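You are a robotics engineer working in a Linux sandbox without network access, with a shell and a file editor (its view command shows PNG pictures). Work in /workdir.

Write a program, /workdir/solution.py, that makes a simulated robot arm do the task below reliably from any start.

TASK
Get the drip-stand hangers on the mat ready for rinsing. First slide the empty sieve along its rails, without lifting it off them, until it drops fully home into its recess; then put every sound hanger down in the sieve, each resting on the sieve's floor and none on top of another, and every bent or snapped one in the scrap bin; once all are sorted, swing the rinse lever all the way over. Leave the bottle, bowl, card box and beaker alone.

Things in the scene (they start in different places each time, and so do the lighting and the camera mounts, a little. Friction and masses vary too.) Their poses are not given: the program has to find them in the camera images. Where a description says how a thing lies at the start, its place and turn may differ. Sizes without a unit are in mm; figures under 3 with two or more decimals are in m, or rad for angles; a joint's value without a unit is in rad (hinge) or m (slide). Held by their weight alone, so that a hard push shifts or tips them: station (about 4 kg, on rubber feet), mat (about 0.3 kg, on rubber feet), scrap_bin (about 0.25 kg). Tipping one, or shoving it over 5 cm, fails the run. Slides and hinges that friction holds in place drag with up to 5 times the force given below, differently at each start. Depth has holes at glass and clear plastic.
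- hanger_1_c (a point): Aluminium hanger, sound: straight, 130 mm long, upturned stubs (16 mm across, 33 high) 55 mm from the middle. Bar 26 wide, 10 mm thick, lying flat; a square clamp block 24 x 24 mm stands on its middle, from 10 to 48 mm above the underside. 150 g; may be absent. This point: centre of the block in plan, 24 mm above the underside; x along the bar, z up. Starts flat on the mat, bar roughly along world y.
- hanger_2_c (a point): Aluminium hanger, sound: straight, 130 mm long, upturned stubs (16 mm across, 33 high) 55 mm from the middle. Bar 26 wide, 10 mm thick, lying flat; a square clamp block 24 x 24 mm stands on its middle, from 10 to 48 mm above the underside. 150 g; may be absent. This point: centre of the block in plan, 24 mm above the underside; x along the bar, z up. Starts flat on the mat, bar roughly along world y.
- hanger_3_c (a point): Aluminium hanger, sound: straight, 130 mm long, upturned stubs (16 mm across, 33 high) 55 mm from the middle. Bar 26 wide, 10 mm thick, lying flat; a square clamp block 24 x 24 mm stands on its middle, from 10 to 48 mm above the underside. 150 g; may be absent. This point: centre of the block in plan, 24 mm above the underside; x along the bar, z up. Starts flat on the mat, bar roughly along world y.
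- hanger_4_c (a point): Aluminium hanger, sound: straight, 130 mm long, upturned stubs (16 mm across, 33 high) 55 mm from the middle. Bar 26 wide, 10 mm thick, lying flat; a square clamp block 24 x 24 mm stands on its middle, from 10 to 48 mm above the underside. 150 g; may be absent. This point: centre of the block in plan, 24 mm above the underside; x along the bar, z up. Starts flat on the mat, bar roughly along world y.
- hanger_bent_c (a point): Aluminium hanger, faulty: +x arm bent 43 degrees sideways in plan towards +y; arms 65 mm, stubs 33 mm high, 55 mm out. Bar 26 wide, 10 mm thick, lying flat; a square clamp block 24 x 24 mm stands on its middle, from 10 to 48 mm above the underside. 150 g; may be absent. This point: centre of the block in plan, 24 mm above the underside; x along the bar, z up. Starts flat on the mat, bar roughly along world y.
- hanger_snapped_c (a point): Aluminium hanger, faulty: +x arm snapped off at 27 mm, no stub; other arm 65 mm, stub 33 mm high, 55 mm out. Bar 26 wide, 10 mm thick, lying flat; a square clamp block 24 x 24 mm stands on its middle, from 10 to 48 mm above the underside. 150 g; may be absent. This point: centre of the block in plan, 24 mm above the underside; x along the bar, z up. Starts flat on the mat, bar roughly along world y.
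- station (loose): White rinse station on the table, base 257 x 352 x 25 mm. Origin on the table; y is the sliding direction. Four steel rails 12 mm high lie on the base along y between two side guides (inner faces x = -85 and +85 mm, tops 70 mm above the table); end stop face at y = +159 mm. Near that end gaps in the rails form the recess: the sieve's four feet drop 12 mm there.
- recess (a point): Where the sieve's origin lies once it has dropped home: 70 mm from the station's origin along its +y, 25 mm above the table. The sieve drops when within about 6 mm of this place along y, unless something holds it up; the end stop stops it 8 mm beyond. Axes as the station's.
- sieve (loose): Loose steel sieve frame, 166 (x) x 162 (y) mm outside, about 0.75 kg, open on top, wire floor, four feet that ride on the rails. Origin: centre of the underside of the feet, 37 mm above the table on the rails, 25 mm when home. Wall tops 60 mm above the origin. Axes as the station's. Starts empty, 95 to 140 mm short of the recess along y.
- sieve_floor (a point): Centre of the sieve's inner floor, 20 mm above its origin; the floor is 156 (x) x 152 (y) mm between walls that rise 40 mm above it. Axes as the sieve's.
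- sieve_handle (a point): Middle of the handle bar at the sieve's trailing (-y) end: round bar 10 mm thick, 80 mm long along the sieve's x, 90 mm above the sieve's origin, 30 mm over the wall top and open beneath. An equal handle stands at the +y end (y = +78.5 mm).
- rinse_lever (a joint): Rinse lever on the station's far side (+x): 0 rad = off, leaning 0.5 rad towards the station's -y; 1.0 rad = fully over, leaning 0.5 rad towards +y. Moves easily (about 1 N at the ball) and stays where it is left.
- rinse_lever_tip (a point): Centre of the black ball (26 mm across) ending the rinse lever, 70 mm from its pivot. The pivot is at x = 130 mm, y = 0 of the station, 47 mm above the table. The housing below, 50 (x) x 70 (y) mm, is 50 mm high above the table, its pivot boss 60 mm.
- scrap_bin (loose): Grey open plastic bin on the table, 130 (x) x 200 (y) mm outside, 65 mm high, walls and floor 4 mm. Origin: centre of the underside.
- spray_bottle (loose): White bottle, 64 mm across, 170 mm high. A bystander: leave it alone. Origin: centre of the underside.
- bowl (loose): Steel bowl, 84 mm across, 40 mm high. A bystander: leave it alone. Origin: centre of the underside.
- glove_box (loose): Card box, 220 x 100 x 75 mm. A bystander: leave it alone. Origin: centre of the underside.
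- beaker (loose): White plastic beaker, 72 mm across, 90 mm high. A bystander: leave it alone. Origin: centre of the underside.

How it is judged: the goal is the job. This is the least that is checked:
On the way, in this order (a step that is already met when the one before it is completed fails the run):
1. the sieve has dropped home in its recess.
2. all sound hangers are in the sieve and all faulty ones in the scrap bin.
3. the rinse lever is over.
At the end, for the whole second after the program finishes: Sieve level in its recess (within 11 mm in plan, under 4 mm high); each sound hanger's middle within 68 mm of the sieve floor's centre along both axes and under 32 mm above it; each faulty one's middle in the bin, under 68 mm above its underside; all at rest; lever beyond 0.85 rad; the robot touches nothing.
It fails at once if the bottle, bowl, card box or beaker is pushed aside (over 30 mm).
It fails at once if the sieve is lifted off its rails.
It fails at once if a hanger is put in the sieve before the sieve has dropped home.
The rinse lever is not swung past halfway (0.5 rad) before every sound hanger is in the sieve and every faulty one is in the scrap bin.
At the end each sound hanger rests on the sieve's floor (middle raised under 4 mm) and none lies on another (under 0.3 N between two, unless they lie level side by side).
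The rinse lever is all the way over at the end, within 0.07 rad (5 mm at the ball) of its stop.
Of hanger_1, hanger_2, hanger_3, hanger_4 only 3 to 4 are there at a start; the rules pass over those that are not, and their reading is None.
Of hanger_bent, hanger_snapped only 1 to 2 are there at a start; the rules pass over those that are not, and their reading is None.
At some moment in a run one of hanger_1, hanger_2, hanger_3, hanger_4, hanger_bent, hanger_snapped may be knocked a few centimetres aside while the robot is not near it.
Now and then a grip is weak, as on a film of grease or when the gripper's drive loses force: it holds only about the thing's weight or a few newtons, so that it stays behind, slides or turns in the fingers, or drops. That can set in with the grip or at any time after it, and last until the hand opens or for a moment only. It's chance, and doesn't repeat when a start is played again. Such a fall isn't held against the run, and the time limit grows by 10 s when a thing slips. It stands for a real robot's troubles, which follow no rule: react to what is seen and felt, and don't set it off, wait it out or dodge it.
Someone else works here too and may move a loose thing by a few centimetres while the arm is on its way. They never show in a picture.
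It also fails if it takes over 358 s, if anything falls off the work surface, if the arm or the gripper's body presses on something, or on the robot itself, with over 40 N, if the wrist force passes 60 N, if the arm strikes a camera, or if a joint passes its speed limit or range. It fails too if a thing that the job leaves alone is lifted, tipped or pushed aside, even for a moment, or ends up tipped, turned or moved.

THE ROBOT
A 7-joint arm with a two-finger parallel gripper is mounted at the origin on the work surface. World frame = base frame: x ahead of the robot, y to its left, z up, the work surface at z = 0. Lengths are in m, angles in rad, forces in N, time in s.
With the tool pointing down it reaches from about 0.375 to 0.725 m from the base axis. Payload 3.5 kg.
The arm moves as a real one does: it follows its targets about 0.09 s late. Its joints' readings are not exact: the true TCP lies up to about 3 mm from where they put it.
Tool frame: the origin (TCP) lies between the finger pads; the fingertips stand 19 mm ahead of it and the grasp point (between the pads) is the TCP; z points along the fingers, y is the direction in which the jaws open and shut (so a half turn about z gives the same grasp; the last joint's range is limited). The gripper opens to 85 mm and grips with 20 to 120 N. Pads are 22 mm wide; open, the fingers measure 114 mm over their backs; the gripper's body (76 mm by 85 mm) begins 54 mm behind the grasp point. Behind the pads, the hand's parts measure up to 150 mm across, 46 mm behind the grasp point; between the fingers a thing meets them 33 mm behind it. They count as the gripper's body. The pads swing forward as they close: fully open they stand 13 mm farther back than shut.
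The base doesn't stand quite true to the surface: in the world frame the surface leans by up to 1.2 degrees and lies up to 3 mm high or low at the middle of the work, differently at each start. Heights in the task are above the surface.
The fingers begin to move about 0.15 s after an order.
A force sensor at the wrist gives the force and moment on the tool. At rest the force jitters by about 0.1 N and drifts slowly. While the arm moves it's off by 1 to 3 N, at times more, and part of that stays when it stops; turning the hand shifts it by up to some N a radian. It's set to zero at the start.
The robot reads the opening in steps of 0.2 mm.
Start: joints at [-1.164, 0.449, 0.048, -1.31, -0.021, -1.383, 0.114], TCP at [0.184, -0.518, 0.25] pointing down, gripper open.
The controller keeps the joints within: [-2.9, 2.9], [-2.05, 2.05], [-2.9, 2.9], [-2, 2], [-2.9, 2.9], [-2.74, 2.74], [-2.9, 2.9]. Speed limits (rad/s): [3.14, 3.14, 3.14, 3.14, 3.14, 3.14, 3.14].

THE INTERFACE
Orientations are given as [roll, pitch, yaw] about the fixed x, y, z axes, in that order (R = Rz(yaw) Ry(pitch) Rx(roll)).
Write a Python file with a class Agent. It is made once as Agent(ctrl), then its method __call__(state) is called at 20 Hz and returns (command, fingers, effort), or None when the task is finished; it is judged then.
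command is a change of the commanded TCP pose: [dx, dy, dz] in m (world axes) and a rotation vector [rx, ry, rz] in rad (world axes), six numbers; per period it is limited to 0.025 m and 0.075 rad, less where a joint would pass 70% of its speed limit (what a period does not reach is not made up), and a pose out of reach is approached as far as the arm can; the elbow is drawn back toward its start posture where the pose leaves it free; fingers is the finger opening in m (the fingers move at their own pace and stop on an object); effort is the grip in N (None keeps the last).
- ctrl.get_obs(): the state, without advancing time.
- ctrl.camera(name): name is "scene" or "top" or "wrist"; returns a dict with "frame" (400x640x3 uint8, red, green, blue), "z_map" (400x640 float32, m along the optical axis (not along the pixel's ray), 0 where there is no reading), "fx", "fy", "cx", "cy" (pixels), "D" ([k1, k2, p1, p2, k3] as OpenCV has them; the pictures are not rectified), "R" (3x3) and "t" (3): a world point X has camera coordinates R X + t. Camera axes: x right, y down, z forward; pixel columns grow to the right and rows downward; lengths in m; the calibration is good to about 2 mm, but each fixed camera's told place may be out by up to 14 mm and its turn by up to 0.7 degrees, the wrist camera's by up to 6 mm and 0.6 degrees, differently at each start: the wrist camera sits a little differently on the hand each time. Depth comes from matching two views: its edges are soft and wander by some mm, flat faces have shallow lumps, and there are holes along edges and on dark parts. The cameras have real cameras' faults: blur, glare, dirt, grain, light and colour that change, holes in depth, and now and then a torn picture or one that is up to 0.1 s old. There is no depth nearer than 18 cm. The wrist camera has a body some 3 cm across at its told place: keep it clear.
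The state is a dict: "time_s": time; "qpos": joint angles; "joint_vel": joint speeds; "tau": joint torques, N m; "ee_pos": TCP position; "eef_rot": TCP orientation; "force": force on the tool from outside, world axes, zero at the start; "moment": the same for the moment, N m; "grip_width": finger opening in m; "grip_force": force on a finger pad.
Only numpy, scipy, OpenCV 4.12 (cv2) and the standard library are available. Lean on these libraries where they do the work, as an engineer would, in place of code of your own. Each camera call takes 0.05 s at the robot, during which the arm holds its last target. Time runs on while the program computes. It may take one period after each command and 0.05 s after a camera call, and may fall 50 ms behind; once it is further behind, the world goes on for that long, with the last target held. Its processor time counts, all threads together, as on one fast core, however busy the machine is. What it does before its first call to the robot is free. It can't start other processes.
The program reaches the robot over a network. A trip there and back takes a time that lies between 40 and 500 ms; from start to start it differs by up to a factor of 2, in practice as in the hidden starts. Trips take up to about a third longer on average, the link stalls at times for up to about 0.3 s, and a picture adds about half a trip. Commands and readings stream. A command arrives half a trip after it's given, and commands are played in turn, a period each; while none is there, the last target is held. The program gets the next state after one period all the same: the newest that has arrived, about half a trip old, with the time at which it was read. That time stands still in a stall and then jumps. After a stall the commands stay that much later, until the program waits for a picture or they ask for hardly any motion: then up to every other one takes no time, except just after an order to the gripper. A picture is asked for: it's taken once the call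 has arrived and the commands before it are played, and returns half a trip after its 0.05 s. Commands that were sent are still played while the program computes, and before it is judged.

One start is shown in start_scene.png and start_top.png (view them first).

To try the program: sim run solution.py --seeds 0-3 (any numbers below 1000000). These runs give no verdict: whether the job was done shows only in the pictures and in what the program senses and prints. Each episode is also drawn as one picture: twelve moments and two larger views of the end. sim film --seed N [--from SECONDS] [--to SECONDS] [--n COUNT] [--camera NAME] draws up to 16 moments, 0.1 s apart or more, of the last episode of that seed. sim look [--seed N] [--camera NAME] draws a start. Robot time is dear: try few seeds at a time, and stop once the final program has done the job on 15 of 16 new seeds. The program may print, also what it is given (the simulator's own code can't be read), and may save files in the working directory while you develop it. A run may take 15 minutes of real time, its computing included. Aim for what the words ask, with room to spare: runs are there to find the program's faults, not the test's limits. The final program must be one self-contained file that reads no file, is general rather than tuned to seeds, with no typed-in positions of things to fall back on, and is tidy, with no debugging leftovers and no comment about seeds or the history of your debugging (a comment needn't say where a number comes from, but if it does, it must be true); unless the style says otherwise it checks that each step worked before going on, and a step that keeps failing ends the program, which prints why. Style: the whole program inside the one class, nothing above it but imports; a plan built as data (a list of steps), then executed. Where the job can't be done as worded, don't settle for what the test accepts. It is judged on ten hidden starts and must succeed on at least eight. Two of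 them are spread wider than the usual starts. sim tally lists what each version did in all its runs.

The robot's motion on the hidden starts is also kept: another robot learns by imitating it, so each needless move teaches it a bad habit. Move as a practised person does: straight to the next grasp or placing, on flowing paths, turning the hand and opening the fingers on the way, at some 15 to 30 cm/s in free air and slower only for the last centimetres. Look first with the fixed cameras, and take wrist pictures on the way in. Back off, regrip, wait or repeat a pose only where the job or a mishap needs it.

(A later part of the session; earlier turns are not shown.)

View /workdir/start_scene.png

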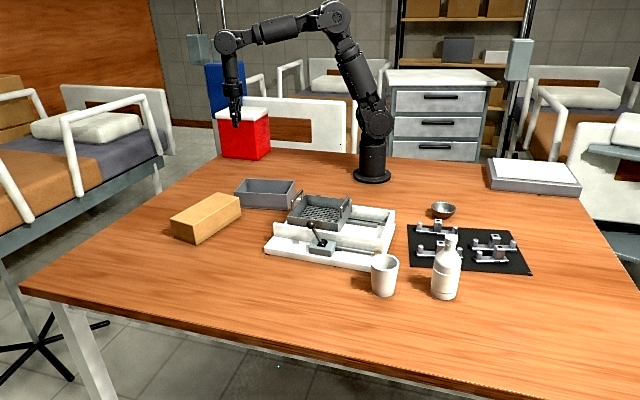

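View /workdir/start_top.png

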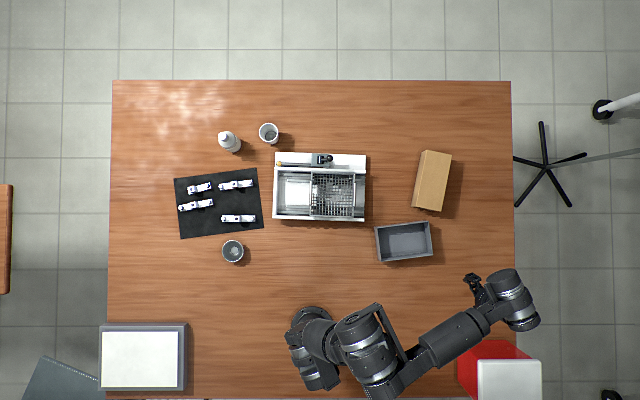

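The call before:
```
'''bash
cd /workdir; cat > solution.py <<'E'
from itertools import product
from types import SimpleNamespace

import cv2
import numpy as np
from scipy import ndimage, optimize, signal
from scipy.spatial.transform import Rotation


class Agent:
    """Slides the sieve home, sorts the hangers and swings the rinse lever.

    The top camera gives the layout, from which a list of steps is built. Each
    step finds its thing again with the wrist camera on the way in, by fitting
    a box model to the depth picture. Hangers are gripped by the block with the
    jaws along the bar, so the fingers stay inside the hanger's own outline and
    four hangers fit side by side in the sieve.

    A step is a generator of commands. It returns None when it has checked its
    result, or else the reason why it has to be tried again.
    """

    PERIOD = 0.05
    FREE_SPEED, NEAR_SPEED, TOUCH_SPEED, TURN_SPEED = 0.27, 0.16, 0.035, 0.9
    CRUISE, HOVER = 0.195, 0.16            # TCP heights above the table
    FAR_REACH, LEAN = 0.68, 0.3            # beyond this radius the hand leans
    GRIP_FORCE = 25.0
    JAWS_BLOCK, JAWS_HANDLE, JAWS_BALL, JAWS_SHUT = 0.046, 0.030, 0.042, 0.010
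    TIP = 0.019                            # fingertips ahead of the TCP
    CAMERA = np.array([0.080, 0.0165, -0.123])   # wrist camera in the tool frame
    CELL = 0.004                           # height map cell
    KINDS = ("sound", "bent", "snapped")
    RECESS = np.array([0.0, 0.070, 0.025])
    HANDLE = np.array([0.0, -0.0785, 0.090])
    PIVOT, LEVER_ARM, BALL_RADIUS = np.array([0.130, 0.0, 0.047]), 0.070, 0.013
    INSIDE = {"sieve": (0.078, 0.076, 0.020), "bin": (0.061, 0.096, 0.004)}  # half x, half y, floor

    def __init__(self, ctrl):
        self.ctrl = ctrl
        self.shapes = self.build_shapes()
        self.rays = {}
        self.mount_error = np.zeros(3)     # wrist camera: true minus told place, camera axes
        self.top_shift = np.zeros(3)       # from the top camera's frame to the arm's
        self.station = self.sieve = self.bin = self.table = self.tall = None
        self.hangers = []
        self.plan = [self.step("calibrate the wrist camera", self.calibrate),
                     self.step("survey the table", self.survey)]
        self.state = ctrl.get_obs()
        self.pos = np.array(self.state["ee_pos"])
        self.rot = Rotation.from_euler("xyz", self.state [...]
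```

```text
0 None [-0.0027 -0.0062  0.0016] None t 1.306722723
   station [590.     -40.      -0.7474] [ 0.7  0.4 -3. ] misfit=0.0131
   sieve [590.     -68.      35.9232] [ 0.7  0.4 -3. ] misfit=0.0192
   bin [ 298.     -320.       -2.0205] [0.7 0.3 8. ] misfit=0.0126
      [0.658 0.196] 0.049 [('sound', 17.5, 144), ('bent', 18.0, 136), ('snapped', 17.1, 144)]
      [0.478 0.28 ] 0.045 [('sound', 10.0, 104), ('bent', 11.2, 64), ('snapped', 10.7, 96)]
      [0.55 0.3 ] 0.046 [('sound', 10.1, 96), ('bent', 11.6, -128), ('snapped', 11.4, 88)]
      [0.542 0.36 ] 0.027 [('sound', 13.3, 8), ('bent', 13.2, -56), ('snapped', 12.0, -64)]
      [0.274 0.256] 0.028 [('sound', 13.9, 8), ('bent', 14.2, 112), ('snapped', 12.9, -176)]
      [0.394 0.376] 0.025 [('sound', 13.7, 144), ('bent', 14.2, 120), ('snapped', 13.1, 136)]
      [0.454 0.436] 0.048 [('sound', 11.2, 104), ('bent', 12.3, -112), ('snapped', 12.6, -72)]
      [0.51  0.456] 0.046 [('sound', 10.8, 104), ('bent', 12.0, -120), ('snapped', 12.1, -88)]
      [0.386 0.432] 0.046 [('sound', 12.9, 136), ('bent', 10.7, 96), ('snapped', 12.5, 104)]
      [0.502 0.508] 0.026 [('sound', 14.1, 176), ('bent', 13.9, -24), ('snapped', 13.0, -176)]
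1 None [ 0.0032 -0.0048  0.0014] None t 1.4262391769999998
   station [538.      20.       0.4256] [0.6 1.1 6. ] misfit=0.0116
   sieve [546.     -32.      36.7941] [0.6 1.1 6. ] misfit=0.0187
   bin [ 346.     -388.        0.6886] [0.6 1.1 4. ] misfit=0.0127
      [0.718 0.168] 0.053 [('sound', 19.4, 120), ('bent', 17.6, 120), ('snapped', 19.0, 112)]
      [0.506 0.304] 0.046 [('sound', 9.8, 96), ('bent', 11.3, 56), ('snapped', 11.4, -80)]
      [0.43  0.296] 0.048 [('sound', 9.9, 96), ('bent', 11.8, -128), ('snapped', 11.9, 96)]
      [0.562 0.324] 0.046 [('sound', 10.2, 96), ('bent', 11.5, -128), ('snapped', 11.5, -88)]
      [0.714 0.36 ] 0.036 [('sound', 15.9, 128), ('bent', 14.7, -48), ('snapped', 13.9, -40)]
      [0.334 0.348] 0.026 [('sound', 14.3, 8), ('bent', 14.4, 152), ('snapped', 13.3, 0)]
      [0.418 0.392] 0.026 [('sound', 13.5, 152), ('bent', 13.2, -128), ('snapped', 12.7, -168)]
      [0.482 0.408] 0.025 [('sound', 13.9, 16), ('bent', 13.7, -120), ('snapped', 13.2, -144)]
      [0.286 0.348] 0.029 [('sound', 14.4, 96), ('bent', 14.4, 96), ('snapped', 12.9, 88)]
      [0.402 0.444] 0.044 [('sound', 10.0, 104), ('bent', 11.5, -120), ('snapped', 11.2, 104)]
      [0.478 0.464] 0.046 [('sound', 12.0, 136), ('bent', 10.5, 96), ('snapped', 11.0, -40)]
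2 None [-0.0019 -0.0065 -0.0021] None t 1.1473257120000007
   station [ 546.     -108.       -1.8897] [ 1.  -0.2 -3. ] misfit=0.0126
   sieve [ 546.     -148.       34.4179] [ 1.  -0.2 -3. ] misfit=0.0181
   bin [ 406.     -408.       -7.7966] [ 1.  -0.2 -4. ] misfit=0.0122
      [0.714 0.104] 0.046 [('sound', 18.8, 128), ('bent', 18.7, 128), ('snapped', 18.4, 120)]
      [0.542 0.228] 0.046 [('sound', 11.5, 96), ('bent', 11.7, -128), ('snapped', 10.2, 96)]
      [0.606 0.224] 0.048 [('sound', 10.5, 96), ('bent', 11.8, 56), ('snapped', 11.8, -88)]
      [0.606 0.28 ] 0.025 [('sound', 14.4, 152), ('bent', 13.4, 40), ('snapped', 13.4, -16)]
      [0.61 0.34] 0.026 [('sound', 13.9, 8), ('bent', 13.7, -136), ('snapped', 13.0, 8)]
      [0.53  0.388] 0.047 [('sound', 9.9, 88), ('bent', 12.0, 40), ('snapped', 11.6, 80)]
      [0.31  0.332] 0.026 [('sound', 14.4, 72), ('bent', 14.3, 64), ('snapped', 13.2, 72)]
      [0.602 0.392] 0.046 [('sound', 10.5, 96), ('bent', 11.9, -128), ('snapped', 12.3, -72)]
      [0.266 0.352] 0.027 [('sound', 14.2, 64), ('bent', 14.4, 152), ('snapped', 13.0, 56)]
3 None [-0.0014 -0.0025  0.0041] None t 1.2180188140000006
   station [ 546.    -208.       0.556] [-0.2 -0.9  3. ] misfit=0.0123
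   sieve [ 550.     -264.       37.7842] [-0.2 -0.9  3. ] misfit=0.0185
   bin [ 354.     -276.       -2.2103] [-0.2 -0.9  4. ] misfit=0.0121
      [0.526 0.184] 0.025 [('sound', 12.4, 16), ('bent', 13.1, 8), ('snapped', 11.8, 16)]
      [0.738 0.144] 0.046 [('sound', 18.2, 120), ('bent', 18.2, 120), ('snapped', 18.0, 120)]
      [0.458 0.224] 0.046 [('sound', 10.1, 104), ('bent', 11.9, -120), ('snapped', 11.8, 104)]
      [0.518 0.236] 0.043 [('sound', 10.1, 96), ('bent', 11.4, -120), ('snapped', 11.2, 104)]
      [0.446 0.276] 0.026 [('sound', 13.9, 104), ('bent', 13.3, 56), ('snapped', 12.3, -176)]
      [0.298 0.256] 0.028 [('sound', 13.7, 88), ('bent', 13.9, 80), ('snapped', 12.9, 80)]
      [0.25  0.244] 0.026 [('sound', 14.0, 96), ('bent', 14.0, -112), ('snapped', 13.1, 104)]
      [0.434 0.376] 0.047 [('sound', 9.8, 104), ('bent', 11.0, -128), ('snapped', 11.7, 104)]
      [0.51  0.388] 0.045 [('sound', 13.0, 136), ('bent', 10.2, 96), ('snapped', 12.1, 48)]
      [0.57 0.4 ] 0.05 [('sound', 12.2, 104), ('bent', 11.9, -120), ('snapped', 10.8, 104)]
      [0.47  0.424] 0.025 [('sound', 13.2, 0), ('bent', 13.2, 8), ('snapped', 12.2, 0)]
4 None [-0.001   0.0003 -0.0035] None t 1.335648848
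   station [570.     -68.      -0.2638] [-0.1  0.9 -3. ] misfit=0.0116
   sieve [ 566.     -124.       36.8529] [-0.1  0.9 -3. ] misfit=0.0175
   bin [ 334.     -396.        3.8872] [-0.1  0.9 -4. ] misfit=0.0131
      [0.718 0.164] 0.046 [('sound', 17.9, 120), ('bent', 18.0, 128), ('snapped', 17.1, 120)]
      [0.43  0.204] 0.025 [('sound', 13.9, 8), ('bent', 13.4, -176), ('snapped', 12.7, -176)]
      [0.554 0.26 ] 0.045 [('sound', 10.4, 104), ('bent', 11.5, -120), ('snapped', 12.0, -152)]
      [0.494 0.26 ] 0.047 [('sound', 10.5, 88), ('bent', 12.0, -136), ('snapped', 11.2, -80)]
      [0.418 0.26 ] 0.047 [('sound', 11.3, 104), ('bent', 11.2, 104), ('snapped', 9.6, 104)]
      [0.246 0.284] 0.027 [('sound', 14.3, 80), ('bent', 14.4, -128), ('snapped', 13.1, 80)]
      [0.474 0.408] 0.044 [('sound', 10.2, 96), ('bent', 11.8, -128), ('snapped', 11.4, 96)]
      [0.55 0.42] 0.044 [('sound', 10.8, 96), ('bent', 11.7, -120), ('snapped', 11.3, -72)]
      [0.414 0.416] 0.048 [('sound', 12.2, 136), ('bent', 10.7, 96), ('snapped', 12.2, 96)]
5 None [-0.0024  0.0027 -0.0001] the station, the sieve or the bin is not to be seen t 0.5204932409999987
   station [590.       4.      -0.0086] [1.  0.1 0. ] misfit=0.0119
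   sieve [590.    -52.     36.012] [1.  0.1 0. ] misfit=0.0220
   bin [ 370.     -228.       -3.6337] [1.  0.1 0. ] misfit=0.0119
      [0.802 0.176] 0.062 [('sound', 19.4, 128), ('bent', 19.5, 112), ('snapped', 19.1, 120)]
      [0.534 0.308] 0.045 [('sound', 10.2, 80), ('bent', 11.8, -136), ('snapped', 11.4, 88)]
      [0.39 0.32] 0.046 [('sound', 11.5, 128), ('bent', 10.6, 88), ('snapped', 10.8, -56)]
      [0.518 0.416] 0.025 [('sound', 13.0, 0), ('bent', 12.7, 128), ('snapped', 11.6, 0)]
      [0.226 0.272] 0.025 [('sound', 14.8, 168), ('bent', 14.8, 168), ('snapped', 14.0, -104)]
      [0.266 0.32 ] 0.028 [('sound', 14.7, 40), ('bent', 14.8, 24), ('snapped', 13.2, 24)]
      [0.526 0.468] 0.048 [('sound', 10.8, 80), ('bent', 12.3, -144), ('snapped', 12.1, 80)]
      [0.234 0.312] 0.028 [('sound', 14.4, 8), ('bent', 14.5, 104), ('snapped', 13.3, 80)]
      [0.458 0.476] 0.044 [('sound', 10.6, 96), ('bent', 12.0, -128), ('snapped', 11.5, 96)]
      [0.386 0.468] 0.047 [('sound', 11.0, 96), ('bent', 12.6, 56), ('snapped', 12.4, -96)]
      [ 0.186 -0.528] 0.042 [('sound', 17.7, 8), ('bent', 18.1, -32), ('snapped', 16.5, 0)]
6 None [-0.0025 -0.0036  0.0043] None t 1.5420698340000012
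   station [522.     -56.       0.5383] [-0.2  0.7 -0. ] misfit=0.0129
   sieve [ 522.     -100.       37.6775] [-0.2  0.7 -0. ] misfit=0.0196
   bin [ 414.     -380.        2.9563] [-0.3  0.7 -8. ] misfit=0.0128
      [0.502 0.188] 0.025 [('sound', 13.4, 176), ('bent', 13.1, -32), ('snapped', 12.1, -176)]
      [0.694 0.168] 0.05 [('sound', 16.9, 128), ('bent', 17.3, 128), ('snapped', 16.3, 128)]
      [0.498 0.244] 0.046 [('sound', 10.2, 96), ('bent', 11.9, 56), ('snapped', 11.3, 96)]
      [0.562 0.252] 0.046 [('sound', 10.1, 96), ('bent', 12.1, -128), ('snapped', 11.1, -80)]
      [0.554 0.308] 0.026 [('sound', 13.8, 8), ('bent', 13.5, 40), ('snapped', 13.3, 8)]
      [0.49  0.348] 0.028 [('sound', 13.2, 88), ('bent', 13.2, -136), ('snapped', 13.1, -48)]
      [0.562 0.36 ] 0.026 [('sound', 14.0, 24), ('bent', 13.1, -144), ('snapped', 13.1, 136)]
      [0.33 0.36] 0.029 [('sound', 14.3, 96), ('bent', 14.1, 112), ('snapped', 13.0, 96)]
      [0.49  0.404] 0.043 [('sound', 10.7, 96), ('bent', 12.3, 56), ('snapped', 11.7, 88)]
      [0.41  0.392] 0.047 [('sound', 11.7, 96), ('bent', 12.0, 96), ('snapped', 10.5, 96)]
      [0.298 0.356] 0.028 [('sound', 14.3, 64), ('bent', 14.4, 64), ('snapped', 13.1, 64)]
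      [0.546 0.416] 0.045 [('sound', 11.0, 104), ('bent', 12.0, 56), ('snapped', 11.9, -80)]
      [0.73 0.38] 0.028 [('sound', 14.7, 0), ('bent', 14.4, -8), ('snapped', 13.0, -8)]
      [ 0.198 -0.632] 0.03 [('sound', 15.5, 24), ('bent', 15.6, 16), ('snapped', 13.5, 8)]
7 None [ 0.0008 -0.0028  0.002 ] None t 1.2461487369999986
   station [486.     -60.      -1.9636] [ 0.9 -0.9 -0. ] misfit=0.0124
   sieve [486.     -92.      34.5425] [ 0.9 -0.9 -0. ] misfit=0.0192
   bin [ 350.     -376.       -9.0454] [ 1.  -0.8 -8. ] misfit=0.0125
      [0.506 0.204] 0.026 [('sound', 14.3, 152), ('bent', 14.2, 160), ('snapped', 13.3, 152)]
      [0.418 0.24 ] 0.045 [('sound', 11.0, 104), ('bent', 11.4, 104), ('snapped', 9.6, 104)]
      [0.49  0.264] 0.045 [('sound', 10.1, 104), ('bent', 11.8, 64), ('snapped', 11.2, -40)]
      [0.738 0.164] 0.054 [('sound', 18.7, 120), ('bent', 18.6, 112), ('snapped', 17.8, 104)]
      [0.27  0.244] 0.026 [('sound', 14.4, 56), ('bent', 14.1, 8), ('snapped', 13.7, 88)]
      [0.23  0.244] 0.028 [('sound', 14.2, 0), ('bent', 13.9, 96), ('snapped', 13.2, 80)]
      [0.47  0.352] 0.028 [('sound', 14.4, 168), ('bent', 14.1, -120), ('snapped', 13.3, -16)]
      [0.33  0.332] 0.025 [('sound', 14.8, 136), ('bent', 14.0, -168), ('snapped', 13.3, -48)]
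      [0.45 0.4 ] 0.047 [('sound', 10.7, 112), ('bent', 12.3, -112), ('snapped', 12.1, 112)]
      [0.382 0.4  ] 0.045 [('sound', 10.9, 104), ('bent', 12.7, 64), ('snapped', 11.9, 104)]
      [0.322 0.392] 0.05 [('sound', 11.2, 96), ('bent', 13.2, -128), ('snapped', 12.7, 96)]
```

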